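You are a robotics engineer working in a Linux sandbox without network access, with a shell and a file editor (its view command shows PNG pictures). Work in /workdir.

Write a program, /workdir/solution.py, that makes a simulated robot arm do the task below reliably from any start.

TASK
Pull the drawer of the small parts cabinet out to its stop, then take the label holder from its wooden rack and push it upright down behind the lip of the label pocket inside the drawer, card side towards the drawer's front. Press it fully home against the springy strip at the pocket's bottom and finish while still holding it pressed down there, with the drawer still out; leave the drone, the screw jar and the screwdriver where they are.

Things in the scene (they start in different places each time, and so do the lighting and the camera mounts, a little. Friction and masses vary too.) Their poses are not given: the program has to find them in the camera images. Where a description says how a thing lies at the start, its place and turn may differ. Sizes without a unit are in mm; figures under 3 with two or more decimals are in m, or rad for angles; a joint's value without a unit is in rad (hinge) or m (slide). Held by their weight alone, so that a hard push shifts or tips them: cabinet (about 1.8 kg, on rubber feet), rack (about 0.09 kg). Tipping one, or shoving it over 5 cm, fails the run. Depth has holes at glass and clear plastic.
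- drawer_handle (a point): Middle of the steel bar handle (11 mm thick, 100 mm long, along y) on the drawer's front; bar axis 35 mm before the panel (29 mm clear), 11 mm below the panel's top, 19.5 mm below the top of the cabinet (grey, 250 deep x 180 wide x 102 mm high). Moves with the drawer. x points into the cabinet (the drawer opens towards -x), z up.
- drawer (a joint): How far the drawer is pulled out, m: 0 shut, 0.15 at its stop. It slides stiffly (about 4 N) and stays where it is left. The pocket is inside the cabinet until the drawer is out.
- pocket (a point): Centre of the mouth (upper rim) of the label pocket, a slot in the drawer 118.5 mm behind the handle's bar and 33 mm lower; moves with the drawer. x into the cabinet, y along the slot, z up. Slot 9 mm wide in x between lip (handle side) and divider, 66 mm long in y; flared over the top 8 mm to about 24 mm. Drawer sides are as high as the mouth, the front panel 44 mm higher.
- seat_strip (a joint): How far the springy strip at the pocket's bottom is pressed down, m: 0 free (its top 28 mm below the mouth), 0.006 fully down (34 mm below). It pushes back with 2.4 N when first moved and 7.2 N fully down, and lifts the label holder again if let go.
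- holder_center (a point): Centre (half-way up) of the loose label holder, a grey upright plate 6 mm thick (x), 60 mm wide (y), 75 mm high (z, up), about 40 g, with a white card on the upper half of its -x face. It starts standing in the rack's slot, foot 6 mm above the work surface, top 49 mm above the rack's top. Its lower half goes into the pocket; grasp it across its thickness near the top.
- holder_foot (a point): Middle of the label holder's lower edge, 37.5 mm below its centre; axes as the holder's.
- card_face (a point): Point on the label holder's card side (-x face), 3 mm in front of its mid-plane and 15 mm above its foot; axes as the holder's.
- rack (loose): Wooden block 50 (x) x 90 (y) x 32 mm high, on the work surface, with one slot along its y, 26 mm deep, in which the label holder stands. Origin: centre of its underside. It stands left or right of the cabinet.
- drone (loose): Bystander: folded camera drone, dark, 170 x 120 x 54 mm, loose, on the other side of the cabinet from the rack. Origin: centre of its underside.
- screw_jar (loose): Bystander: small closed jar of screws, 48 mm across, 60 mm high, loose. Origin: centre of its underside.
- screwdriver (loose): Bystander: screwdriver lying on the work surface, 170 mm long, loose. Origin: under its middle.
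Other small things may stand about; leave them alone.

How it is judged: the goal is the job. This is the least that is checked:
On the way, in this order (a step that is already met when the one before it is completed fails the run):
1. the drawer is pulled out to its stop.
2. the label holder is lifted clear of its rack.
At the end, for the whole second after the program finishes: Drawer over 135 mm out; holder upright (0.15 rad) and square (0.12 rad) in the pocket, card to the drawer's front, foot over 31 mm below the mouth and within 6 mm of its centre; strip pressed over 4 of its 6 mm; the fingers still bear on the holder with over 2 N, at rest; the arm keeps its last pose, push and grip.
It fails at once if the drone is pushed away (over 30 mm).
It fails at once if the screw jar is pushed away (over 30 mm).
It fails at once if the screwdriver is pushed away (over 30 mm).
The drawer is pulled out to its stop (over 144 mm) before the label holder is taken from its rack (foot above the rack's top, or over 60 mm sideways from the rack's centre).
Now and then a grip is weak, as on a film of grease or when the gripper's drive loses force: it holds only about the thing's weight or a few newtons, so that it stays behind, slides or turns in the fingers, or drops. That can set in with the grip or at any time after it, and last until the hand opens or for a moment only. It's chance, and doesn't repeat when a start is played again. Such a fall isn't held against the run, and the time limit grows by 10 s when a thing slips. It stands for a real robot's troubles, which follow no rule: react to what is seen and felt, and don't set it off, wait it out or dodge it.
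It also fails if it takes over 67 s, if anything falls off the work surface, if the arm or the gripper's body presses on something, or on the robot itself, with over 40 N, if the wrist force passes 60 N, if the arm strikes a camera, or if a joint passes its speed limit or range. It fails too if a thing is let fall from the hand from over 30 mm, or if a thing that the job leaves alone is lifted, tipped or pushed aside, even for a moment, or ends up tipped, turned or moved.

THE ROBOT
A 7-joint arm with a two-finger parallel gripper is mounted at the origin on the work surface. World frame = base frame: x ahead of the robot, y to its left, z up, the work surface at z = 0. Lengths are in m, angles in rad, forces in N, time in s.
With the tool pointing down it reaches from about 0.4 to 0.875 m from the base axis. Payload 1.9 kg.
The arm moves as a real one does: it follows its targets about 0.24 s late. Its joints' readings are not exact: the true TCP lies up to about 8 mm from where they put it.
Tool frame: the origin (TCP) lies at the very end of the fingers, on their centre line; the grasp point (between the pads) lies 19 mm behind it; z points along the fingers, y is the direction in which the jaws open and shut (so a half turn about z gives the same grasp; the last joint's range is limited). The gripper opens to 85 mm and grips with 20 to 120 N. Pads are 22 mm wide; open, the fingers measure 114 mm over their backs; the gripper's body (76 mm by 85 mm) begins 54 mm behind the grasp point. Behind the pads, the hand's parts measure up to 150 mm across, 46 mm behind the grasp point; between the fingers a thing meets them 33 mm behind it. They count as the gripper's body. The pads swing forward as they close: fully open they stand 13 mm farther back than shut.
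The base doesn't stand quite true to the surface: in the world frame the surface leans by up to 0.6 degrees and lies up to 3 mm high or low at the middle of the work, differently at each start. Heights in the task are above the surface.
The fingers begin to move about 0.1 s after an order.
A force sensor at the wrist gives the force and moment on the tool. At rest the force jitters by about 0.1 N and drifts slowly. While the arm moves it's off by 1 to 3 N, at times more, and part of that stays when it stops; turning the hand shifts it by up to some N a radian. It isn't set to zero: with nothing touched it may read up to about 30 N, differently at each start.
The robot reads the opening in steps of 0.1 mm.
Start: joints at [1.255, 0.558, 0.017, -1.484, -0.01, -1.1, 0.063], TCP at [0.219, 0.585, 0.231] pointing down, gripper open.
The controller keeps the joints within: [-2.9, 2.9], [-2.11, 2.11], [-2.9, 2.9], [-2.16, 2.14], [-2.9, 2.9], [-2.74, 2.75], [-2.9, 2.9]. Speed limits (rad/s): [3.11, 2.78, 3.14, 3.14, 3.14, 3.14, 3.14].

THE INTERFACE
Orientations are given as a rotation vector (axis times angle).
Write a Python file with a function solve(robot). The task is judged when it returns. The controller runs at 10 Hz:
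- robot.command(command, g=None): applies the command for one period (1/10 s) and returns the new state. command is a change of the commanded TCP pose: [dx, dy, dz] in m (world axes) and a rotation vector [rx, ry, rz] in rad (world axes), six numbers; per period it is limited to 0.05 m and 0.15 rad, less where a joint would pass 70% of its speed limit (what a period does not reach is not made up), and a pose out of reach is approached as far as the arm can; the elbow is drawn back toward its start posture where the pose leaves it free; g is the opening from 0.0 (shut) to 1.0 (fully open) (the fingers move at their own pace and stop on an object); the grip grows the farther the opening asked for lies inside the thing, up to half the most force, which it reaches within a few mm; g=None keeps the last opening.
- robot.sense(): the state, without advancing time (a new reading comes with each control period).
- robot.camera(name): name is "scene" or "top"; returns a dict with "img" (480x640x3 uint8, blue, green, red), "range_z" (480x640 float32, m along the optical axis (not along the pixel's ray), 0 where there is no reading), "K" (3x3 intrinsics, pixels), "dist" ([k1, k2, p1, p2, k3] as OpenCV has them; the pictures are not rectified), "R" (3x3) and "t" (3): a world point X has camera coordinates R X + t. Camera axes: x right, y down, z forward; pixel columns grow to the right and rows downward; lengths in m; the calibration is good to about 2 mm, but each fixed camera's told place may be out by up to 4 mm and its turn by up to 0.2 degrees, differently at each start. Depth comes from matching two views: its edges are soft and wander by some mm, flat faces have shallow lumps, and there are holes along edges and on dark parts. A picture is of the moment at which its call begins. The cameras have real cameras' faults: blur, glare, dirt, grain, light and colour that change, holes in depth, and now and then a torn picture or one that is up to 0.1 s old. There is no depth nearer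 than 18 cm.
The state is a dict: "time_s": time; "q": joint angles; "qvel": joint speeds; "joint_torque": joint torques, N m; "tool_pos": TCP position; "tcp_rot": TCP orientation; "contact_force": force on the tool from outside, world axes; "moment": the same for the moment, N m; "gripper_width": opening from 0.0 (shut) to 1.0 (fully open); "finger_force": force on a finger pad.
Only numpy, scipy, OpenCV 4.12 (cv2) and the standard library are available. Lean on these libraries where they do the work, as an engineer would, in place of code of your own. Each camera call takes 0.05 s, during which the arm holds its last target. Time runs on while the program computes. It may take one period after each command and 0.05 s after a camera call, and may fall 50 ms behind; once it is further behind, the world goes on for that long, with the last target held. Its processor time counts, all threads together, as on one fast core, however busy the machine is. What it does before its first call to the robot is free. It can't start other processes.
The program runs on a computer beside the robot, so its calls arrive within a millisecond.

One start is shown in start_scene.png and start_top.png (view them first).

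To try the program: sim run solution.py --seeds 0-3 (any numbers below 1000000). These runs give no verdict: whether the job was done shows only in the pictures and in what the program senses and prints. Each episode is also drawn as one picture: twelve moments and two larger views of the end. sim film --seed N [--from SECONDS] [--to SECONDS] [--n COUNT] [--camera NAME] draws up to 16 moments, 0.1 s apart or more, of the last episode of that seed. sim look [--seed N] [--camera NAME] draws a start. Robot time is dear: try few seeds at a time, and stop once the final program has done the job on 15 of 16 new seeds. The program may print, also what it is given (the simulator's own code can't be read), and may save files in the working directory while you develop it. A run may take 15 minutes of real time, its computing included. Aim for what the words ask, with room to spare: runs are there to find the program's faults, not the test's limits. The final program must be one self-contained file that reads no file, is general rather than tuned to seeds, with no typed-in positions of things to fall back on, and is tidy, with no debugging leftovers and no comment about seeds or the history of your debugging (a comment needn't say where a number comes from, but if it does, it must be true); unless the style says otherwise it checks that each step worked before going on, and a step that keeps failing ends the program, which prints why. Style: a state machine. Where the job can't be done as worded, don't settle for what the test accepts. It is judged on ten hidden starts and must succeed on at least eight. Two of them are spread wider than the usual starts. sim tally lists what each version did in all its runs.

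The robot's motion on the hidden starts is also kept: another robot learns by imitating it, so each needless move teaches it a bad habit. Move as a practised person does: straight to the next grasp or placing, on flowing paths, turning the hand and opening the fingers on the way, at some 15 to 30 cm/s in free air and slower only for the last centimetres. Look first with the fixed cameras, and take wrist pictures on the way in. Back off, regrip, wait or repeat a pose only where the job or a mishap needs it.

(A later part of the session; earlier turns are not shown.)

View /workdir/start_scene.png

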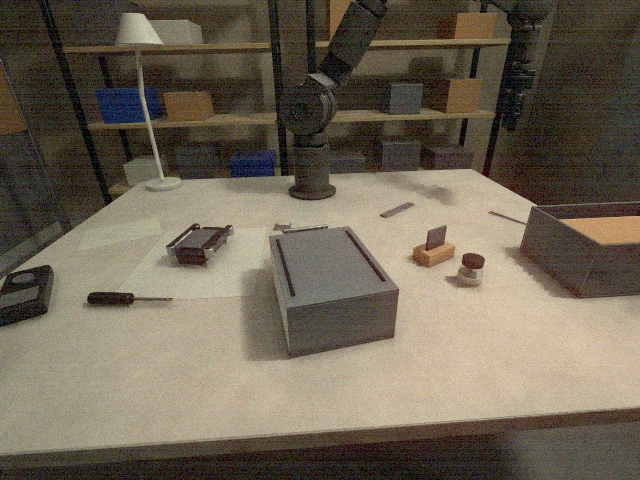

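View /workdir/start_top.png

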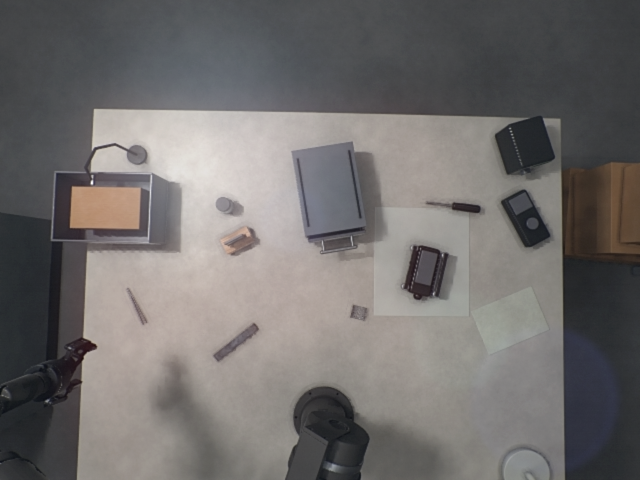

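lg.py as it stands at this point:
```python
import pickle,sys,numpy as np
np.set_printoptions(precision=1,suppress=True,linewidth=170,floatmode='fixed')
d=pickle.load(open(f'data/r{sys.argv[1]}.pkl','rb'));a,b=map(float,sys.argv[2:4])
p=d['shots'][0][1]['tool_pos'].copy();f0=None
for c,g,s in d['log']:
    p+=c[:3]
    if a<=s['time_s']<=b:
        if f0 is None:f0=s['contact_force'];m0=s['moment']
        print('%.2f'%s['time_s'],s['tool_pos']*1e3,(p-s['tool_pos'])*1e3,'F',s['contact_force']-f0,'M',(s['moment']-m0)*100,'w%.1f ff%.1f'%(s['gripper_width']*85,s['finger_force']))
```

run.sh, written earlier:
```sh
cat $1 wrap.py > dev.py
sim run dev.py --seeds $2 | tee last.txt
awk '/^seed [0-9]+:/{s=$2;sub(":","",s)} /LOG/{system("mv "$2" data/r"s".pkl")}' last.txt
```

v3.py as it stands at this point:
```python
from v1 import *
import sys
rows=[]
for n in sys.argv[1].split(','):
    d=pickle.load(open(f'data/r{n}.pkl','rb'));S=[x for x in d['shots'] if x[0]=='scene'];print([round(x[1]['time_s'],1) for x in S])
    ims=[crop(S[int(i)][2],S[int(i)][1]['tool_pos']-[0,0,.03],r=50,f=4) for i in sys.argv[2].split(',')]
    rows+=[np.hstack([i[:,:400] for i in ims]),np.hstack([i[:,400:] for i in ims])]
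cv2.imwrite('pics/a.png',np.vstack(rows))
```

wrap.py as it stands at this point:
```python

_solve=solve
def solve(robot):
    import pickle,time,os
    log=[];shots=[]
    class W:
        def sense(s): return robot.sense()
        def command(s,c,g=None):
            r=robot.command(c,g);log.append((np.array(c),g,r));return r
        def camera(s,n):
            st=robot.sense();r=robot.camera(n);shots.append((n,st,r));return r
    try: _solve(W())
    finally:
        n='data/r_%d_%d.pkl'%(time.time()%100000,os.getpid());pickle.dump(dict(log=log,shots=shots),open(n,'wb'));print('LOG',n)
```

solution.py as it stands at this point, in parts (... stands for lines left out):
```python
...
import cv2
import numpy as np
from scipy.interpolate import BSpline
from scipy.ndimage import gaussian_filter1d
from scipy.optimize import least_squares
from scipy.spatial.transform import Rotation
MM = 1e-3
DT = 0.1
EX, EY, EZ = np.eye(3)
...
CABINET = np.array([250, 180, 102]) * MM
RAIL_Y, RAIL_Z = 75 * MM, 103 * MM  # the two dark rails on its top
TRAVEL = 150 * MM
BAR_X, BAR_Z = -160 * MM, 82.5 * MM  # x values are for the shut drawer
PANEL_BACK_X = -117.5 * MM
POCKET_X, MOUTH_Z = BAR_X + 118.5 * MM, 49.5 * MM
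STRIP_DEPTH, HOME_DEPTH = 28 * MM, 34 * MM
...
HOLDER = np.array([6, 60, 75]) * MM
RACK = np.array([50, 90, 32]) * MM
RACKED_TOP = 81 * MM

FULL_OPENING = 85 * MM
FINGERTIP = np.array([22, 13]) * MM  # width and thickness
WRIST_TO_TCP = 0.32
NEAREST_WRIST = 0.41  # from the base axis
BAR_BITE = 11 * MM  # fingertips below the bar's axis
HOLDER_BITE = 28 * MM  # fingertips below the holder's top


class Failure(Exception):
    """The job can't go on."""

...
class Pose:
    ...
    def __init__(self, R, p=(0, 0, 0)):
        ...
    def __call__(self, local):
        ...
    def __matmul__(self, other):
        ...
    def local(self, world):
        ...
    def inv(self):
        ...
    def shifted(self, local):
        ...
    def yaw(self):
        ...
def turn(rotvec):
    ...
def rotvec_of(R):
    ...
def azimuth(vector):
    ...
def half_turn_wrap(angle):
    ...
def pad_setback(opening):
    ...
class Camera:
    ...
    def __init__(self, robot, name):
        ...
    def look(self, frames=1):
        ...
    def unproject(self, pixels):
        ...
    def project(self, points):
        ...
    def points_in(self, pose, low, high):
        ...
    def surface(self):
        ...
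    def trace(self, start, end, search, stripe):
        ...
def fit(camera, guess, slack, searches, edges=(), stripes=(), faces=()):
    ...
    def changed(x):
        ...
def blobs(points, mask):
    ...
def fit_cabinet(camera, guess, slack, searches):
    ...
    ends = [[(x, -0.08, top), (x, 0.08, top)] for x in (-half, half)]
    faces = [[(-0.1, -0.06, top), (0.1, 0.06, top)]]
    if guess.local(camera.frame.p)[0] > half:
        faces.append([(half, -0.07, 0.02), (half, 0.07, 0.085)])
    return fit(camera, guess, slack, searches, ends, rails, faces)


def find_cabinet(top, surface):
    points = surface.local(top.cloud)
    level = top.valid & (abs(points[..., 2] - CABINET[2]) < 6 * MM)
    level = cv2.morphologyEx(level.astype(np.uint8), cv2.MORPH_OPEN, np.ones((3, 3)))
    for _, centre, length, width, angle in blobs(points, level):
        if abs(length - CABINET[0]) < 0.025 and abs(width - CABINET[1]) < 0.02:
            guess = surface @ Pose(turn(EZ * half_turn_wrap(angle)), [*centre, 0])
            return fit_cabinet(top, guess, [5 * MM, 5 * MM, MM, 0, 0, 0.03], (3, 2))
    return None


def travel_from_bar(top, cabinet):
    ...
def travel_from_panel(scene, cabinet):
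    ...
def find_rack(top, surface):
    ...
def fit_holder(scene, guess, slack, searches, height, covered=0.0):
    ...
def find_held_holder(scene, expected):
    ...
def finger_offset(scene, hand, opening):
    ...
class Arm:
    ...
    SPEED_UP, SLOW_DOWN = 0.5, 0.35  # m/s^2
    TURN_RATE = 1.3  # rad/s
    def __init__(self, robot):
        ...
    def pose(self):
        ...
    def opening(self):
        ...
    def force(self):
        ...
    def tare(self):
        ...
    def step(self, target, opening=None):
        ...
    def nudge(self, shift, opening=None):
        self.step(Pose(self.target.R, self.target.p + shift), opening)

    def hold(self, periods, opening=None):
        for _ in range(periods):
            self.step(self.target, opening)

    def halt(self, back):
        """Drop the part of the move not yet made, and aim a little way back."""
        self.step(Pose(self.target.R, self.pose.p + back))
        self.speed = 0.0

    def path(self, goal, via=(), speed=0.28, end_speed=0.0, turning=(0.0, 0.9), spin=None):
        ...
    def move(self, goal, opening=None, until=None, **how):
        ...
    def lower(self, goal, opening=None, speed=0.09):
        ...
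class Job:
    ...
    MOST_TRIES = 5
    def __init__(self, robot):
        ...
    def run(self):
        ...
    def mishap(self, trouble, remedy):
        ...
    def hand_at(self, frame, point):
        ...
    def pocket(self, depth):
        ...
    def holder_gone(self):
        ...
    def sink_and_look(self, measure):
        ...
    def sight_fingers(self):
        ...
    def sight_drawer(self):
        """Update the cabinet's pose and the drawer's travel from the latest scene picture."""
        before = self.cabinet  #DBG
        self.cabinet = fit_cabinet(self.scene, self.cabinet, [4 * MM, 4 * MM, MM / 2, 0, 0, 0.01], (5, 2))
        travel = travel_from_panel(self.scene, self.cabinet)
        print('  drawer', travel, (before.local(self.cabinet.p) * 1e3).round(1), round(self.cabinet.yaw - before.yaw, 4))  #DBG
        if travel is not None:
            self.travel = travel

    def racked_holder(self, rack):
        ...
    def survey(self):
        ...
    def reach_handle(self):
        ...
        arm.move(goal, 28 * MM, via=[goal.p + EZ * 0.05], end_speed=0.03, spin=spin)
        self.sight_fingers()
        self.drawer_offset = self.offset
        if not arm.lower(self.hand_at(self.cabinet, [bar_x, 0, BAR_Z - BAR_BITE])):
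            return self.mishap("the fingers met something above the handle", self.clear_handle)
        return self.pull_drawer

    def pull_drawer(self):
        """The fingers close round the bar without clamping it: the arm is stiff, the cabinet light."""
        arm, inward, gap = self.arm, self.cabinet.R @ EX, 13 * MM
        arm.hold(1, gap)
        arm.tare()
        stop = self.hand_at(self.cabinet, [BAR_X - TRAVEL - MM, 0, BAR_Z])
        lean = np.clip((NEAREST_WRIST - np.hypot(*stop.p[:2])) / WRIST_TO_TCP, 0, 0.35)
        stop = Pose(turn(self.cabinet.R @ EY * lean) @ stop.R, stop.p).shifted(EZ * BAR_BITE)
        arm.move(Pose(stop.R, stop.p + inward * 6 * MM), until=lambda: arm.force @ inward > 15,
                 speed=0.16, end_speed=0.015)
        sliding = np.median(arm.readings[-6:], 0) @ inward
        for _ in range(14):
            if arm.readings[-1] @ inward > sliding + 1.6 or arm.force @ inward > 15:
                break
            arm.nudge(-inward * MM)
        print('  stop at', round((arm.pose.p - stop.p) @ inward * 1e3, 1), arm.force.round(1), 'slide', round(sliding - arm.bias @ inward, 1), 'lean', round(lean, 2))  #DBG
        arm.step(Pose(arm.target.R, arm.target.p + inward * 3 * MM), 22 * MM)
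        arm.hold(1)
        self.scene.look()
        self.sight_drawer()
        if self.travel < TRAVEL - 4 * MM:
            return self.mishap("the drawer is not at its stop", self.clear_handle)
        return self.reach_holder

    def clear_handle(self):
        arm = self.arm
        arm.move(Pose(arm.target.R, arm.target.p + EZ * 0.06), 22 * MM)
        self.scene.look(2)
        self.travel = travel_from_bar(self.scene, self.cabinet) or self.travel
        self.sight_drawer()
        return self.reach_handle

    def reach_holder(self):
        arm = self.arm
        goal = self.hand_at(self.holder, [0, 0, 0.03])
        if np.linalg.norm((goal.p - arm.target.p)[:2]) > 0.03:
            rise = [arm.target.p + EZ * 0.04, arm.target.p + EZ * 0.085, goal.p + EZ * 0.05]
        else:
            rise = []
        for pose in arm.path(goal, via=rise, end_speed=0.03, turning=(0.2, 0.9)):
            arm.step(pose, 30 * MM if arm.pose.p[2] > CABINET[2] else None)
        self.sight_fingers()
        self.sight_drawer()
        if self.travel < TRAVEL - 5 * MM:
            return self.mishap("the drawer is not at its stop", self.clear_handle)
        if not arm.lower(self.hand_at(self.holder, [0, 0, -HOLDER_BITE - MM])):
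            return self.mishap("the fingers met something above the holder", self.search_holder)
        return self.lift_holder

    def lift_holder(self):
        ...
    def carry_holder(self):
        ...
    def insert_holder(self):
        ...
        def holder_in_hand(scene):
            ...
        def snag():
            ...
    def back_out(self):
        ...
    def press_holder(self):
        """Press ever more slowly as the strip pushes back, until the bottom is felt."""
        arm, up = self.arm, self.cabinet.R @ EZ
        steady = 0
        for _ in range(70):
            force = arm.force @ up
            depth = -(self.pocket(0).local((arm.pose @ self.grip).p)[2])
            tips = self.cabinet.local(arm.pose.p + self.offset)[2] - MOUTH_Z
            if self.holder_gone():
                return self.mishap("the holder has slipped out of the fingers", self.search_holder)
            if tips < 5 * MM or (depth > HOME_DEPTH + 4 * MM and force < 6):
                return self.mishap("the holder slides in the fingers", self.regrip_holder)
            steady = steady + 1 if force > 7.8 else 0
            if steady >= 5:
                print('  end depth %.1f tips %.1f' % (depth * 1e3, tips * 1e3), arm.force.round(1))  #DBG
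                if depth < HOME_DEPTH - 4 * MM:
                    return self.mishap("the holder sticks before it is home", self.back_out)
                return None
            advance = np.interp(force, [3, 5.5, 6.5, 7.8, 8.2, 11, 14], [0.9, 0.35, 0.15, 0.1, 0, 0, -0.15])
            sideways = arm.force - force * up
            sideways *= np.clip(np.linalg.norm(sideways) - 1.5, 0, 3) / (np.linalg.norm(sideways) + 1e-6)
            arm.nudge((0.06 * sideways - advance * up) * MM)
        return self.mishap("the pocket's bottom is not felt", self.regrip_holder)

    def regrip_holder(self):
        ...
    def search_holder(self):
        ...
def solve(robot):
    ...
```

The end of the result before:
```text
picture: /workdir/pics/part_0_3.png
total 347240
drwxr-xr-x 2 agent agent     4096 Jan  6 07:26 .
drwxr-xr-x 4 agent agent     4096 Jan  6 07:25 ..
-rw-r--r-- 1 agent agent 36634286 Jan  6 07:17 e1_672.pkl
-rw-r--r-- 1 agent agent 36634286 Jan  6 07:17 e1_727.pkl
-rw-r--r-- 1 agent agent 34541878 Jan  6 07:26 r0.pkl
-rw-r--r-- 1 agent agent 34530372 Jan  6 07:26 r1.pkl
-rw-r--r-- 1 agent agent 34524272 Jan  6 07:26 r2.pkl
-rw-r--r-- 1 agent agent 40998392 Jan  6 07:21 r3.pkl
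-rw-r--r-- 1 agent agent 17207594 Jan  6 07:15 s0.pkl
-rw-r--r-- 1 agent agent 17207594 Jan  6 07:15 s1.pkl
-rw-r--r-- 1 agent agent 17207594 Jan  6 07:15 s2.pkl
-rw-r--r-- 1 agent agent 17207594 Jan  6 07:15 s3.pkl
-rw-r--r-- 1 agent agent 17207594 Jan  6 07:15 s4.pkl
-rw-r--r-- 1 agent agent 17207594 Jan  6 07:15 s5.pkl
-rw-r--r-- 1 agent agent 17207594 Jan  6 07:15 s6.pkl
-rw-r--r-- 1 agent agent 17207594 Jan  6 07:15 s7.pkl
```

```bash
cd /workdir; cat > t4.py <<'E'
from solution import *
import pickle,sys
class F:
    def __init__(s,l): s.l=list(l)
    def camera(s,n): return s.l.pop(0)
np.set_printoptions(precision=1,suppress=True)
if __name__=='__main__':
 for n in sys.argv[1:]:
    d=pickle.load(open(f'data/r{n}.pkl','rb'));T=[x[2] for x in d['shots'] if x[0]=='top'];S=[x for x in d['shots'] if x[0]=='scene']
    top=Camera(F(T),'top').look(3);s=top.surface();ct=find_cabinet(top,s);sc=Camera(F([x[2] for x in S]),'scene').look(3)
    cab=fit_cabinet(sc,sc.surface()@s.inv()@ct,[.008,.008,.002,.002,.002,.01],(8,3,2));print(n)
    for i in range(2,len(S),2):
        def ed(a,b):
            al,r=sc.trace(cab(a),cab(b),3,False);o=cab.local(sc.frame.p);r=r@cab.R;P=o+r*((a[2]-o[2])/r[:,2])[:,None];return np.median(P[:,0])*1e3
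        print(i,'back depth %.1f'%(1e3*np.median(sc.points_in(cab,(.09,-.06,.02),(.15,.06,.08))[:,0])),'back edge %.1f front %.1f panel %.1f'%(ed((.125,-.08,.102),(.125,.08,.102)),ed((-.125,-.08,.102),(-.125,.08,.102)),ed((-.277,.03,.0935),(-.277,.08,.0935))),travel_from_panel(sc,cab))
        if len(sc.robot.l)<2:break
        sc.look();sc.look()
E
python3 t4.py 0 1 2 2>&1
```

```text
numpy/_core/fromnumeric.py:3860: RuntimeWarning: Mean of empty slice.
  return _methods._mean(a, axis=axis, dtype=dtype,
numpy/_core/_methods.py:144: RuntimeWarning: invalid value encountered in scalar divide
  ret = ret.dtype.type(ret / rcount)
0
2 back depth 125.7 back edge 125.0 front -130.3 panel -287.3 None
4 back depth 125.7 back edge 124.8 front -127.1 panel -288.8 None
6 back depth 118.7 back edge 123.5 front -128.1 panel -282.9 0.15429112159813846
8 back depth 118.7 back edge 123.5 front -128.1 panel -268.4 0.1547076995768129
10 back depth 118.6 back edge 123.5 front -128.1 panel -282.9 0.15451158319244623
12 back depth 118.7 back edge 123.5 front -128.1 panel -268.4 0.15508324255744543
1
2 back depth 125.1 back edge 125.0 front -135.7 panel nan None
4 back depth 125.1 back edge 125.0 front -135.6 panel -290.7 None
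6 back depth 90.7 back edge 123.9 front -123.8 panel -273.6 0.1538785565412732
8 back depth 90.7 back edge 124.1 front -123.8 panel -273.6 0.15337274859179517
10 back depth 90.7 back edge 124.4 front -129.7 panel -272.0 0.15386713206595576
12 back depth 90.7 back edge 124.1 front -135.9 panel -278.7 0.1531748142974544
2
2 back depth 125.1 back edge 125.0 front -129.6 panel -277.8 None
4 back depth 125.1 back edge 125.0 front -129.6 panel -277.0 None
6 back depth 122.1 back edge 122.2 front -127.3 panel -271.5 0.15279735268359435
8 back depth 121.0 back edge 121.1 front -128.5 panel -272.2 0.15393774764668555
10 back depth 121.0 back edge 121.1 front -128.5 panel -269.9 0.1533113982608058
12 back depth 121.1 back edge 121.1 front -128.5 panel -269.9 0.1541933050898941
```

```bash
cd /workdir; python3 - <<'E'
s=open('solution.py').read()
def rep(a,b):
    global s
    assert s.count(a)==1,a
    s=s.replace(a,b)
def between(a,b,new):
    global s
    i=s.index(a);j=s.index(b,i);s=s[:i]+new+s[j:]
rep("def find_cabinet(",'''def cabinet_slide(scene, cabinet):
    """How far the cabinet's back stands from where a pose puts it, along that pose's x."""
    back = CABINET[0] / 2
    x = scene.points_in(cabinet, (back - 0.07, -0.06, 0.03), (back + 0.03, 0.06, 0.08))[:, 0]
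    return np.median(x) - back if len(x) > 100 else 0.0


def find_cabinet(''')
rep("""        self.cabinet = fit_cabinet(self.scene, self.cabinet, [4 * MM, 4 * MM, MM / 2, 0, 0, 0.01], (5, 2))
""","""        guess = self.cabinet.shifted(EX * cabinet_slide(self.scene, self.cabinet))
        self.cabinet = fit_cabinet(self.scene, guess, [MM / 4, 4 * MM, MM / 2, 0, 0, 0.02], (8, 3, 2))
""")
rep("BAR_BITE = 11 * MM  # fingertips below the bar's axis","BAR_BITE = 8 * MM  # fingertips below the bar's axis")
between("    def pull_drawer(self):","    def clear_handle",'''    def pull_drawer(self):
        """Pull with the fingers closed round the bar but not clamping it.

        The cabinet slides almost as easily as its drawer, so the hand keeps sinking a little:
        the pad's drag on the bar then presses the cabinet down instead of lifting it."""
        arm, inward, up = self.arm, self.cabinet.R @ EX, self.cabinet.R @ EZ
        arm.hold(1, 13 * MM)
        arm.tare()
        stop = self.hand_at(self.cabinet, [BAR_X - TRAVEL - MM, 0, BAR_Z])
        lean = np.clip((NEAREST_WRIST - np.hypot(*stop.p[:2])) / WRIST_TO_TCP, 0, 0.35)
        stop = Pose(turn(self.cabinet.R @ EY * lean) @ stop.R, stop.p).shifted(EZ * BAR_BITE)
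        stop.p += up * ((arm.target.p - stop.p) @ up)
        stroke = list(arm.path(Pose(stop.R, stop.p + inward * 4 * MM), speed=0.12, end_speed=0.012))
        creep = [Pose(stop.R, stop.p - inward * extra * MM) for extra in range(-3, 9)]
        sunk, pulls, felt = 0.0, [], False
        for index, pose in enumerate(stroke + creep):
            sunk = min(sunk + np.interp(arm.force @ up, [-1, 2, 4], [1.2, 0.5, 0.1]) * MM, 16 * MM)
            arm.step(Pose(pose.R, pose.p - up * sunk))
            pull = arm.force @ inward
            felt = index > len(stroke) - 3 and len(pulls) > 3 and pull > np.median(pulls[-8:]) + 1.2
            if felt or pull > 15:
                break
            if pull > 2.5:
                pulls.append(pull)
        print('  stop at', round((arm.pose.p - stop.p) @ inward * 1e3, 1), arm.force.round(1), 'slide', np.median(pulls[-8:]).round(1), 'lean', round(lean, 2), felt, 'sunk', round(sunk, 4))  #DBG
        arm.halt(inward * 0.5 * MM, 22 * MM)
        arm.hold(1)
        self.scene.look()
        self.sight_drawer()
        if self.travel > TRAVEL - (5 if felt else 2) * MM:
            return self.reach_holder
        return self.mishap("the drawer is not at its stop", self.pull_drawer if pull > 2.5 and sunk < 16 * MM else self.clear_handle)

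''')
rep("def halt(self, back):","def halt(self, back, opening=None):")
rep("self.step(Pose(self.target.R, self.pose.p + back))","self.step(Pose(self.target.R, self.pose.p + back), opening)")
rep("[0, 0, -HOLDER_BITE - MM]","[0, 0, -HOLDER_BITE - 4 * MM]")
between("            steady = steady + 1","        return self.mishap(\"the pocket's bottom",'''            steady = steady + 1 if force > (8 if steady else 9) else 0
            if steady == 1:
                arm.nudge(up * max((arm.pose.p - arm.target.p) @ up - 0.2 * MM, 0))
            elif steady < 6:
                arm.nudge(-up * MM * np.interp(force, [3, 5.5, 6.5, 9, 9.5, 12, 15], [0.9, 0.35, 0.15, 0.1, 0, 0, -0.2]))
            elif depth < HOME_DEPTH - 5 * MM:
                return self.mishap("the holder sticks before it is home", self.back_out)
            else:
                print('  end depth %.1f tips %.1f' % (depth * 1e3, tips * 1e3), arm.force.round(1))  #DBG
                return None
''')
open('solution.py','w').write(s)
w=open('wrap.py').read()
w=w.replace("    try: _solve(W())","""    try:
        _solve(W());W_=W();f=[]
        for i in range(10): f.append(W_.command(np.zeros(6))['contact_force'][2])
        print('  after',np.round(np.array(f)-log[-11][2]['contact_force'][2],1))
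        W_.camera('scene');W_.camera('top')""")
w=w.replace("r=robot.camera(n);shots.append((n,st,r));return r","r=robot.camera(n);shots.append((n,st,r));return r").replace("pickle.dump(dict(log=log,shots=shots)","pickle.dump(dict(log=log,shots=shots if len(shots)<26 else shots[:16]+shots[-10:])")
open('wrap.py','w').write(w)
E
bash run.sh solution.py 1,3; python3 lg.py 1 5 9; python3 lg.py 3 4.6 9; python3 lg.py 1 17 22
```

```text
seed 1: ran (22.92 s, 0.07 s of it while the program computed)
  peaks (forces smoothed over 0.04 s; joint_speed as a share of its limit): {'wrist_N': 20.74, 'joint_speed': 0.24}
  printed:
      cab [ 0.708  0.118 -0.004] 0.16 travel 0.0093 holder [ 0.35  -0.255  0.078] 0.23
      seen [[-0.8, 5.3, -0.1], [-1.4, 6.2, -0.1], [-1.7, 5.3, -1.3]]
      stop at -5.1 [4.3 0.8 2. ] slide 3.9 lean 0.01 False sunk 0.0092
      drawer 0.1474293436838755 [-5.4 -0.4  0.1] -0.0
    7.9 s: the drawer is not at its stop
      stop at -3.3 [ 2.8 -0.   3. ] slide 2.8 lean 0.02 False sunk 0.0079
      drawer 0.1491115811613305 [-0.7 -0.  -0. ] -0.0018
      seen [[4.0, 3.0, 1.1], [5.4, 1.9, -0.7], [4.1, 3.0, 0.3]]
      drawer 0.14958550388131625 [ 0.2 -0.1  0.1] -0.0003
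      seen [[-4.6, -1.9, 6.1, 8.7, 0.0, -0.0], [-5.0, -2.3, 6.8, 17.7, 0.0, 0.0], [-5.3, -2.1, 6.8, 27.8, 0.0, -0.0]]
      drawer 0.14876626706297946 [-0.1  0.   0. ] 0.0005
      end depth 33.9 tips 10.2 [-1.7  1.  16.9]
    Done: the holder is pressed home and held.
      after [0.6 1.4 2.  2.7 3.8 4.4 2.5 1.7 1.6 1.4]
    LOG data/r_20523_16226.pkl
seed 3: ran (26.97 s, 0.07 s of it while the program computed)
  peaks (forces smoothed over 0.04 s; joint_speed as a share of its limit): {'wrist_N': 16.71, 'joint_speed': 0.25}
  printed:
      cab [ 0.674  0.011 -0.002] 0.03 travel 0.002 holder [0.376 0.336 0.077] 0.75
      seen [[0.4, 5.0, 0.6], [0.6, 5.9, 3.2], [1.1, 5.9, 1.7]]
      stop at -4.4 [ 5.5 -0.4  3.2] slide 4.2 lean 0.15 True sunk 0.0144
      drawer 0.15030389930682586 [-0.5 -0.   0.1] -0.0
      seen [[-8.4, 8.0, 1.6], [-8.6, 7.9, 1.5], [-8.6, 8.3, 2.7]]
      drawer 0.14956165993829967 [0. 0. 0.] 0.0002
      seen [[12.8, 1.7, 8.4, 4.2, 0.0, 0.0], [12.8, 2.0, 8.8, 18.7, 0.0, -0.0], [12.6, 1.9, 9.8, -1.7, 0.0, -0.0]]
      drawer 0.149827117277455 [-0.1 -0.  -0. ] -0.0001
    18.1 s: the holder slides in the fingers
    21.2 s: the holder slides in the fingers
      end depth 34.4 tips 12.8 [-4.2  1.2 10.2]
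    Done: the holder is pressed home and held.
      after [-0.1  0.   0.1  1.2  1.3  1.5  1.9  3.8  4.9  5.4]
    LOG data/r_20537_16227.pkl
seed 1 drawn, picture: /workdir/pics/film_18_1.png
seed 3 drawn, picture: /workdir/pics/film_18_3.png
2 run
5.02 [542.3  85.8  82.9] [  0.0  -0.5 -11.3] F [0.0 0.0 0.0] M [0.0 0.0 0.0] w28.0 ff0.0
5.12 [542.2  85.6  77.5] [ 0.1 -0.3 -5.9] F [ 0.1  0.4 -0.5] M [1.1 1.5 1.0] w28.0 ff0.0
5.22 [542.2  85.5  74.6] [-3.1 -0.7 -4.0] F [-3.0  0.3  4.9] M [-13.5 111.9   3.2] w14.7 ff3.8
5.32 [541.3  85.3  72.5] [-10.3  -1.8  -2.0] F [0.3 0.6 0.1] M [ 1.4 -3.1  1.5] w13.0 ff0.0
5.42 [538.2  84.6  69.7] [-18.7  -2.9   0.1] F [5.5 1.4 3.1] M [ 22.4 -90.2   0.9] w13.0 ff2.4
5.52 [531.5  83.5  69.0] [-23.9  -3.7   0.7] F [5.1 1.5 4.0] M [ 16.7 -87.5   2.3] w13.0 ff2.3
5.62 [521.6  81.9  69.5] [-25.6  -4.1   0.3] F [ 4.4  2.4 -5.0] M [ 25.2 -78.3   1.4] w13.0 ff2.3
5.72 [510.8  79.7  70.0] [-26.7  -3.7  -1.4] F [ 3.9  1.8 -5.3] M [ 25.8 -74.4   2.6] w13.0 ff2.3
5.82 [500.1  77.0  70.2] [-27.7  -2.9  -2.7] F [ 4.0  2.3 -3.0] M [ 31.8 -76.1   3.1] w13.0 ff2.3
5.92 [489.3  74.1  69.8] [-28.6  -1.9  -3.5] F [3.7 4.9 1.9] M [ 69.8 -76.4   5.6] w13.0 ff2.3
6.02 [478.0  71.4  69.1] [-29.1  -1.1  -3.1] F [4.5 3.8 2.7] M [ 49.4 -78.8   5.6] w13.0 ff2.4
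6.12 [466.4  69.1  68.3] [-29.2  -0.6  -2.5] F [4.8 2.5 3.0] M [ 28.7 -82.3   3.7] w13.0 ff2.3
6.22 [454.8  67.2  67.7] [-29.4  -0.7  -2.0] F [ 5.3 -0.3  3.7] M [-20.2 -92.3   2.4] w13.0 ff2.4
6.32 [442.6  67.3  67.0] [-27.0  -2.3  -1.3] F [ 4.7 -1.2  2.1] M [-28.9 -89.1   0.0] w13.0 ff2.3
6.42 [431.3  67.3  66.5] [-22.0  -3.3  -1.1] F [ 5.0 -0.6  3.1] M [-24.5 -85.7  -1.2] w13.0 ff2.3
6.52 [421.5  66.1  66.5] [-15.2  -2.6  -1.3] F [ 4.4 -0.6  3.2] M [-10.4 -80.2  -1.8] w13.0 ff2.2
6.62 [414.3  64.9  66.5] [-9.0 -1.6 -1.4] F [4.0 1.1 3.1] M [ 10.2 -73.1   0.0] w13.0 ff2.1
6.72 [409.8  64.3  66.2] [-5.4 -1.1 -1.3] F [ 3.7 -0.4  3.4] M [  1.5 -73.0  -0.3] w13.0 ff2.0
6.82 [407.1  64.0  65.9] [-3.8 -0.9 -1.1] F [4.4 0.6 2.5] M [  0.2 -73.3  -0.4] w13.0 ff2.0
6.92 [405.4  63.7  65.7] [-3.0 -0.9 -1.2] F [4.0 0.8 3.2] M [  4.4 -74.1   0.4] w13.0 ff2.0
7.02 [404.1  63.5  65.6] [-2.7 -0.8 -1.2] F [4.5 0.7 3.5] M [  8.8 -72.6   1.9] w13.0 ff2.0
7.12 [403.0  63.4  65.5] [-2.6 -0.8 -1.2] F [3.9 1.3 3.5] M [ 12.1 -72.8   1.7] w13.0 ff2.0
7.22 [401.9  63.2  65.4] [-2.6 -0.8 -1.2] F [4.2 1.3 3.2] M [ 15.7 -72.2   0.3] w13.0 ff2.0
7.32 [401.0  63.0  65.3] [-2.6 -0.8 -1.3] F [3.9 1.0 3.8] M [ 17.9 -70.9   1.3] w13.0 ff2.0
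7.42 [400.0  62.9  65.3] [-2.6 -0.8 -1.4] F [3.9 1.2 3.6] M [ 20.0 -70.6   1.3] w13.0 ff2.0
7.52 [399.1  62.7  65.4] [-2.7 -0.8 -1.5] F [3.8 1.5 3.6] M [ 20.8 -71.1  -0.1] w13.0 ff2.0
7.62 [398.2  62.6  65.4] [-2.7 -0.8 -1.6] F [3.9 1.5 2.3] M [ 19.5 -70.8   1.5] w13.0 ff2.0
7.72 [397.2  62.5  65.5] [-2.8 -0.9 -2.0] F [4.4 1.2 1.5] M [ 15.3 -69.7   1.8] w13.0 ff2.0
7.82 [396.4  62.3  65.6] [ 1.4  0.2 -0.1] F [ 3.8  0.8 -0.5] M [  8.1 -65.9  -0.1] w13.0 ff2.0
7.92 [396.0  62.1  65.9] [ 1.7  0.4 -0.4] F [ 0.2  0.3 -0.3] M [ 1.8 -0.6  0.6] w21.9 ff0.0
8.07 [394.5  61.8  66.0] [ 3.2  0.7 -0.6] F [-0.2  1.0 -0.4] M [1.3 1.0 0.8] w21.9 ff0.0
8.17 [394.2  61.7  65.7] [ 4.9  0.7 -1.2] F [3.5 1.4 2.0] M [ 18.6 -60.2   2.1] w13.2 ff1.9
8.27 [394.6  62.2  65.5] [ 6.4  0.0 -1.5] F [-0.5  0.4 -0.5] M [ 0.2  1.2 -0.1] w13.0 ff0.0
8.37 [396.4  63.3  65.1] [ 3.5 -1.2 -2.1] F [-3.8 -2.9  2.4] M [-49.7  59.9   5.0] w13.0 ff1.8
8.47 [397.2  64.0  64.3] [ 1.7 -2.0 -1.6] F [-3.7 -1.2  3.2] M [-25.2  69.7   3.2] w13.0 ff2.1
8.57 [398.0  64.0  63.7] [-0.0 -2.2 -1.2] F [-4.1  1.6  2.9] M [21.2 73.2 -0.2] w13.0 ff2.0
8.67 [398.0  63.5  63.6] [-1.0 -1.8 -1.3] F [-2.3  2.0 -0.2] M [25.1 35.9 -0.7] w13.0 ff0.9
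8.77 [398.1  62.7  63.7] [-2.1 -1.2 -2.4] F [-0.0  0.7 -0.4] M [6.2 5.6 0.7] w13.0 ff0.1
8.87 [398.0  61.9  63.7] [-3.1 -0.6 -3.4] F [-0.5  0.4 -0.1] M [1.8 2.8 0.5] w13.0 ff0.0
8.97 [398.4  61.8  63.3] [-4.4 -0.6 -3.9] F [-4.3 -0.3  3.6] M [-10.2  74.8   1.7] w13.0 ff2.1
4.62 [511.2   0.3  80.9] [ -0.8  -0.7 -12.1] F [0.0 0.0 0.0] M [0.0 0.0 0.0] w28.0 ff0.0
4.72 [510.7   0.0  75.1] [-0.3 -0.5 -6.3] F [ 0.6 -0.1 -0.4] M [-1.7  0.4 -0.7] w28.0 ff0.0
4.83 [510.3  -0.1  72.0] [-3.2 -0.5 -4.3] F [-9.2  0.4  9.3] M [  2.1 188.9   1.7] w14.7 ff4.9
4.92 [509.6  -0.2  70.5] [-10.3  -0.7  -3.0] F [ 1.1 -0.4 -0.5] M [-0.6 -2.5 -1.0] w13.0 ff0.0
5.03 [506.9  -0.3  69.1] [-19.1  -0.9  -2.8] F [ 5.4 -0.1  4.2] M [  9.6 -89.4  -0.7] w13.0 ff2.5
5.12 [500.4  -0.5  66.6] [-24.3  -1.0  -0.5] F [ 6.0 -0.7  3.8] M [  3.2 -89.2  -0.8] w13.1 ff2.3
5.22 [490.3  -0.8  64.8] [-25.8  -1.1   0.9] F [ 5.3 -1.6  3.8] M [  6.2 -85.1  -1.2] w13.1 ff2.3
5.33 [479.7  -1.0  65.0] [-26.9  -1.3   0.6] F [ 5.9 -2.8 -2.9] M [-32.0 -87.6  -1.2] w13.1 ff2.4
5.42 [469.1  -1.3  65.3] [-27.9  -1.4  -1.1] F [ 5.2  0.3 -4.3] M [  7.6 -84.5  -1.0] w13.1 ff2.4
5.53 [458.4  -1.5  65.4] [-28.9  -1.5  -2.5] F [ 5.3  0.8 -3.9] M [ 18.1 -91.0  -2.3] w13.1 ff2.5
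5.62 [446.6  -1.9  65.0] [-28.7  -1.5  -3.4] F [5.4 0.7 3.7] M [ 21.9 -84.7  -2.3] w13.1 ff2.2
5.72 [434.8  -2.4  64.1] [-28.5  -1.3  -2.8] F [4.7 0.4 4.7] M [ 14.1 -87.1  -3.2] w13.1 ff2.2
5.83 [422.6  -2.9  63.0] [-28.0  -1.3  -2.0] F [ 5.7 -0.0  2.8] M [  8.5 -85.4  -2.2] w13.1 ff2.2
5.92 [410.6  -3.2  62.3] [-27.7  -1.3  -1.8] F [4.3 1.1 2.9] M [  9.9 -85.4  -0.7] w13.1 ff2.1
6.03 [398.7  -3.6  62.0] [-25.3  -1.3  -1.8] F [ 4.6 -0.2  2.6] M [  7.1 -86.4  -2.4] w13.1 ff2.1
6.12 [386.9  -3.8  61.8] [-19.6  -1.2  -2.1] F [ 5.1 -1.0  2.5] M [  7.3 -82.4  -1.8] w13.1 ff2.0
6.22 [377.0  -4.0  62.2] [-12.8  -1.1  -3.0] F [ 3.6 -0.6 -5.6] M [ -3.2 -87.9  -1.9] w13.1 ff2.4
6.33 [371.2  -4.2  62.9] [-7.9 -1.0 -4.8] F [ 4.2 -0.3 -5.5] M [ -1.0 -91.5  -2.1] w13.1 ff2.4
6.42 [367.5  -4.3  62.0] [-5.2 -0.8 -5.2] F [ 4.6 -0.5  2.3] M [  3.2 -73.4  -2.3] w13.0 ff1.8
6.53 [365.1  -4.4  60.2] [-3.8 -0.8 -3.8] F [ 4.1 -0.3  2.2] M [  2.0 -76.1  -1.9] w13.0 ff1.8
6.62 [363.2  -4.6  58.7] [-2.9 -0.7 -2.8] F [4.7 0.4 2.7] M [  6.4 -74.6  -1.1] w13.0 ff1.8
6.72 [361.8  -4.7  57.7] [-2.5 -0.5 -2.2] F [4.8 0.3 2.3] M [  8.9 -73.6  -2.7] w13.0 ff1.8
6.83 [360.8  -4.9  57.2] [-2.5 -0.4 -2.1] F [ 4.4 -0.0  2.2] M [  8.0 -73.1  -1.8] w13.0 ff1.8
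6.92 [359.8  -4.9  56.7] [-2.5 -0.4 -2.1] F [ 4.6 -0.0  2.4] M [  5.2 -73.1  -2.0] w13.0 ff1.8
7.03 [358.8  -5.0  56.2] [-2.5 -0.3 -2.1] F [ 4.7 -0.6  2.4] M [  3.3 -73.4  -2.2] w13.0 ff1.8
7.12 [357.8  -5.0  55.7] [-2.5 -0.3 -2.0] F [ 4.8 -0.6  2.1] M [  1.1 -72.9  -2.2] w13.0 ff1.8
7.22 [356.8  -5.1  55.3] [-2.4 -0.3 -2.0] F [ 5.1 -0.3  2.3] M [  0.7 -73.1  -1.7] w13.0 ff1.8
7.33 [355.9  -5.1  54.8] [-2.5 -0.4 -2.0] F [ 6.1 -0.5  3.2] M [  3.4 -96.8  -3.2] w13.1 ff2.5
7.42 [355.5  -5.2  54.3] [0.9 0.1 0.5] F [ 7.6 -0.1  2.1] M [   4.7 -125.0   -1.9] w13.1 ff3.3
7.53 [354.5  -5.5  54.1] [1.9 0.5 0.7] F [ 1.2 -0.8 -0.5] M [ -0.6 -13.6   0.0] w21.9 ff0.0
7.67 [352.3  -5.4  54.6] [4.1 0.3 3.6] F [ 0.7 -0.6  0.0] M [ -0.7 -11.3  -0.5] w22.1 ff0.0
7.78 [351.0  -5.3  55.1] [ 5.4  0.3 10.9] F [ 4.1 -0.6 -3.3] M [  1.9 -78.2  -0.9] w22.1 ff2.2
7.88 [351.4  -4.8  57.3] [ 5.1  0.5 21.0] F [ 1.1 -1.2 -1.0] M [ -2.7 -21.4  -1.7] w22.1 ff0.3
7.97 [352.6  -3.5  64.5] [ 4.1  3.5 30.0] F [-0.0 -0.2 -1.0] M [ -1.2 -10.9  -0.8] w22.1 ff0.0
8.07 [354.5  -2.3  76.7] [ 3.0 16.1 34.0] F [ 1.2 -1.3 -0.2] M [ -4.5 -10.4  -0.6] w22.1 ff0.0
8.18 [355.8   3.3  91.0] [ 2.9 33.4 31.0] F [ 0.8 -2.0 -0.5] M [ -6.4 -10.1   0.0] w22.1 ff0.0
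8.28 [357.2  15.3 104.8] [ 3.0 47.1 24.2] F [-0.6 -0.2  0.6] M [-4.4 -8.9  0.2] w22.1 ff0.0
8.38 [358.9  33.7 116.4] [ 2.7 54.8 17.6] F [ 0.6 -1.9  1.0] M [-3.4 -9.1 -2.0] w22.1 ff0.0
8.47 [360.5  54.8 125.4] [ 2.6 60.1 12.3] F [ 0.8 -0.8  0.9] M [-0.3 -8.4  0.1] w29.9 ff0.0
8.57 [362.3  76.7 132.2] [ 2.3 64.7  8.2] F [ 1.6 -1.1  0.3] M [-3.2 -8.6  0.0] w30.0 ff0.0
8.68 [363.9 102.1 136.9] [ 2.1 65.9  5.5] F [ 0.7 -0.6  1.0] M [ 0.7 -6.8 -0.7] w30.0 ff0.0
8.78 [365.4 128.1 140.2] [ 2.2 66.4  3.2] F [-0.2  0.2 -0.2] M [-0.6 -6.7  0.3] w30.0 ff0.0
8.88 [366.0 154.0 142.7] [ 3.1 67.2  0.8] F [-0.4 -1.2 -0.3] M [ 0.5 -5.4  0.2] w30.0 ff0.0
8.97 [366.9 180.1 144.5] [ 3.5 67.3 -2.2] F [ 2.8 -1.5 -0.4] M [ 0.2 -4.7 -0.2] w30.0 ff0.0
17.12 [516.2  81.6 128.9] [-1.6 -0.9 -6.9] F [0.0 0.0 0.0] M [0.0 0.0 0.0] w5.1 ff60.4
17.22 [515.9  81.2 126.8] [ -2.1  -0.4 -12.0] F [-0.0  0.1 -0.1] M [ 0.0 -1.3 -0.0] w5.1 ff60.4
17.32 [515.3  81.1 122.9] [ -1.9  -0.3 -15.7] F [ 0.3 -0.4 -0.3] M [ 1.2 -1.2 -0.3] w5.1 ff60.4
17.42 [514.6  81.2 117.0] [ -1.3  -0.3 -17.1] F [-0.2 -0.4 -0.2] M [ 0.8  1.1 -0.2] w5.1 ff60.4
17.52 [514.0  81.1 110.1] [ -0.7  -0.3 -15.0] F [ 0.4  0.1 -0.1] M [-0.7 -1.5  0.2] w5.1 ff60.4
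17.62 [513.5  81.1 103.5] [ -0.3  -0.2 -11.7] F [-0.4  0.2 -0.4] M [ 1.1  0.1 -0.4] w5.1 ff60.4
17.72 [513.3  81.0  98.2] [-0.1 -0.1 -9.7] F [ 0.3  0.7 -0.2] M [ 0.4 -1.4  1.6] w5.1 ff60.4
17.82 [513.4  81.0  94.3] [-0.2 -0.2 -9.0] F [ 0.0  0.1 -0.3] M [-0.1  0.0  0.7] w5.1 ff60.4
17.92 [513.5  81.1  90.9] [-0.3 -0.2 -8.9] F [0.3 0.1 0.0] M [ 0.4 -1.2 -0.5] w5.1 ff60.4
18.02 [513.5  81.2  87.5] [-0.3 -0.3 -8.8] F [-0.2  0.1  0.1] M [ 1.3 -0.1  0.5] w5.1 ff60.4
18.12 [513.4  81.2  84.1] [-0.3 -0.3 -8.7] F [ 0.5 -0.3  0.4] M [-0.8  0.1  0.7] w5.1 ff60.4
18.22 [513.4  81.2  80.8] [-0.3 -0.3 -8.7] F [ 0.1 -0.3  0.6] M [-0.5 -1.0  0.0] w5.1 ff60.4
18.32 [513.3  81.2  77.4] [-0.3 -0.3 -8.6] F [ 0.3  0.1 -0.1] M [ 0.3 -0.5  0.9] w5.1 ff60.4
18.42 [513.3  81.2  74.1] [-0.3 -0.3 -8.0] F [-0.1 -0.2  0.1] M [ 1.7 -0.0 -0.8] w5.1 ff60.4
18.52 [513.2  81.2  71.0] [-0.2 -0.3 -5.8] F [-0.2  0.1  0.4] M [-0.3 -0.7  0.7] w5.1 ff60.4
18.62 [513.1  81.2  68.5] [-0.1 -0.3 -4.2] F [ 0.1  0.1 -0.0] M [-1.0 -0.2  0.9] w5.1 ff60.4
18.72 [513.1  81.2  66.9] [-0.1 -0.3 -3.5] F [ 0.1 -0.4  0.0] M [ 0.7 -0.6 -0.1] w5.1 ff60.4
18.82 [513.2  81.2  65.8] [-0.2 -0.3 -3.3] F [-0.0 -0.3 -0.0] M [-0.1 -1.6  0.6] w5.1 ff60.4
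18.92 [513.2  81.2  64.8] [-0.3 -0.3 -3.2] F [-0.0 -0.4  0.2] M [ 0.5 -0.2  1.1] w5.1 ff60.4
19.02 [513.3  81.2  63.9] [-0.3 -0.3 -3.2] F [-0.3 -0.5  2.5] M [0.7 6.6 0.7] w5.1 ff60.8
19.12 [513.3  81.2  63.0] [-0.3 -0.3 -3.2] F [-0.6 -0.4  3.0] M [ 4.8 12.3  0.9] w5.1 ff60.9
19.22 [513.3  81.2  62.1] [-0.3 -0.3 -3.2] F [-0.5 -0.4  4.0] M [ 4.7 13.6  0.1] w5.1 ff61.0
19.32 [513.2  81.2  61.2] [-0.3 -0.3 -2.9] F [-0.2 -0.4  4.5] M [ 5.0 14.0  1.2] w5.1 ff61.2
19.42 [513.3  81.2  60.3] [-0.3 -0.3 -2.6] F [-0.4 -0.3  5.1] M [ 5.4 15.8  0.5] w5.1 ff61.3
19.52 [513.2  81.2  59.6] [-0.3 -0.3 -2.3] F [-0.6 -0.4  5.8] M [ 4.3 16.3  0.6] w5.1 ff61.4
19.62 [513.2  81.2  59.0] [-0.3 -0.2 -2.0] F [-0.9 -0.3  6.2] M [ 4.8 18.3 -0.2] w5.1 ff61.4
19.72 [513.2  81.2  58.6] [-0.3 -0.3 -1.7] F [-1.1 -0.3  6.6] M [ 5.2 20.0  0.8] w5.1 ff61.5
19.82 [513.2  81.2  58.3] [-0.3 -0.3 -1.6] F [-0.9 -0.4  6.8] M [ 6.3 21.1 -0.3] w5.1 ff61.5
19.92 [513.2  81.2  58.0] [-0.3 -0.3 -1.5] F [-1.0 -0.4  7.1] M [ 6.3 20.8 -0.1] w5.1 ff61.5
20.02 [513.2  81.2  57.8] [-0.3 -0.3 -1.4] F [-1.3 -0.1 10.7] M [11.2 30.2 -1.1] w5.1 ff62.1
20.12 [513.3  81.2  57.7] [-0.3 -0.2 -0.1] F [-2.0  0.4 15.3] M [19.5 44.1 -0.5] w5.1 ff62.9
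20.22 [513.3  81.2  57.6] [-0.3 -0.2  0.2] F [-2.3  0.7 16.5] M [24.6 52.3  0.1] w5.1 ff63.1
20.32 [513.3  81.2  57.5] [-0.3 -0.2  0.6] F [-2.1  0.7 16.4] M [28.3 47.6 -1.7] w5.1 ff63.1
20.42 [513.3  81.2  57.4] [-0.3 -0.2  0.9] F [-1.6  1.0 16.3] M [31.5 40.9 -0.5] w5.1 ff63.1
20.52 [513.2  81.1  57.2] [-0.3 -0.2  1.2] F [-1.7  1.0 16.8] M [34.7 38.7  0.9] w5.1 ff63.1
20.62 [513.2  81.1  57.1] [-0.2 -0.2  1.3] F [-1.8  0.8 17.4] M [37.2 35.0  1.7] w5.1 ff63.3
20.72 [513.1  81.1  57.0] [-0.2 -0.2  1.5] F [-1.7  0.9 18.2] M [40.6 32.4  3.5] w5.1 ff63.4
20.82 [513.1  81.1  56.8] [-0.1 -0.2  1.6] F [-1.8  0.9 18.8] M [42.7 29.7  4.9] w5.1 ff63.5
20.92 [513.0  81.1  56.7] [-0.0 -0.2  1.7] F [-2.1  1.0 19.5] M [46.2 26.9  6.7] w5.1 ff63.6
21.02 [512.9  81.1  56.6] [ 0.1 -0.2  1.9] F [-2.0  1.1 20.6] M [48.6 24.1  6.8] w5.1 ff63.8
21.12 [512.8  81.1  56.4] [ 0.1 -0.1  2.0] F [-2.2  1.2 21.2] M [51.1 23.1  7.6] w5.1 ff63.9
21.22 [512.9  81.1  56.6] [ 0.1 -0.2  1.8] F [-1.0  1.1 19.3] M [46.1 11.4  6.4] w5.1 ff63.6
21.32 [512.9  81.1  56.7] [ 0.0 -0.2  1.7] F [-0.5  1.1 18.5] M [44.4  1.0  4.5] w5.1 ff63.4
21.42 [512.9  81.1  56.7] [ 0.0 -0.2  1.7] F [-0.0  1.3 18.4] M [46.4 -7.4  4.6] w5.1 ff63.4
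21.52 [512.9  81.1  56.7] [ 0.1 -0.2  1.7] F [ 0.2  1.3 18.2] M [ 46.4 -12.9   4.8] w5.1 ff63.4
```

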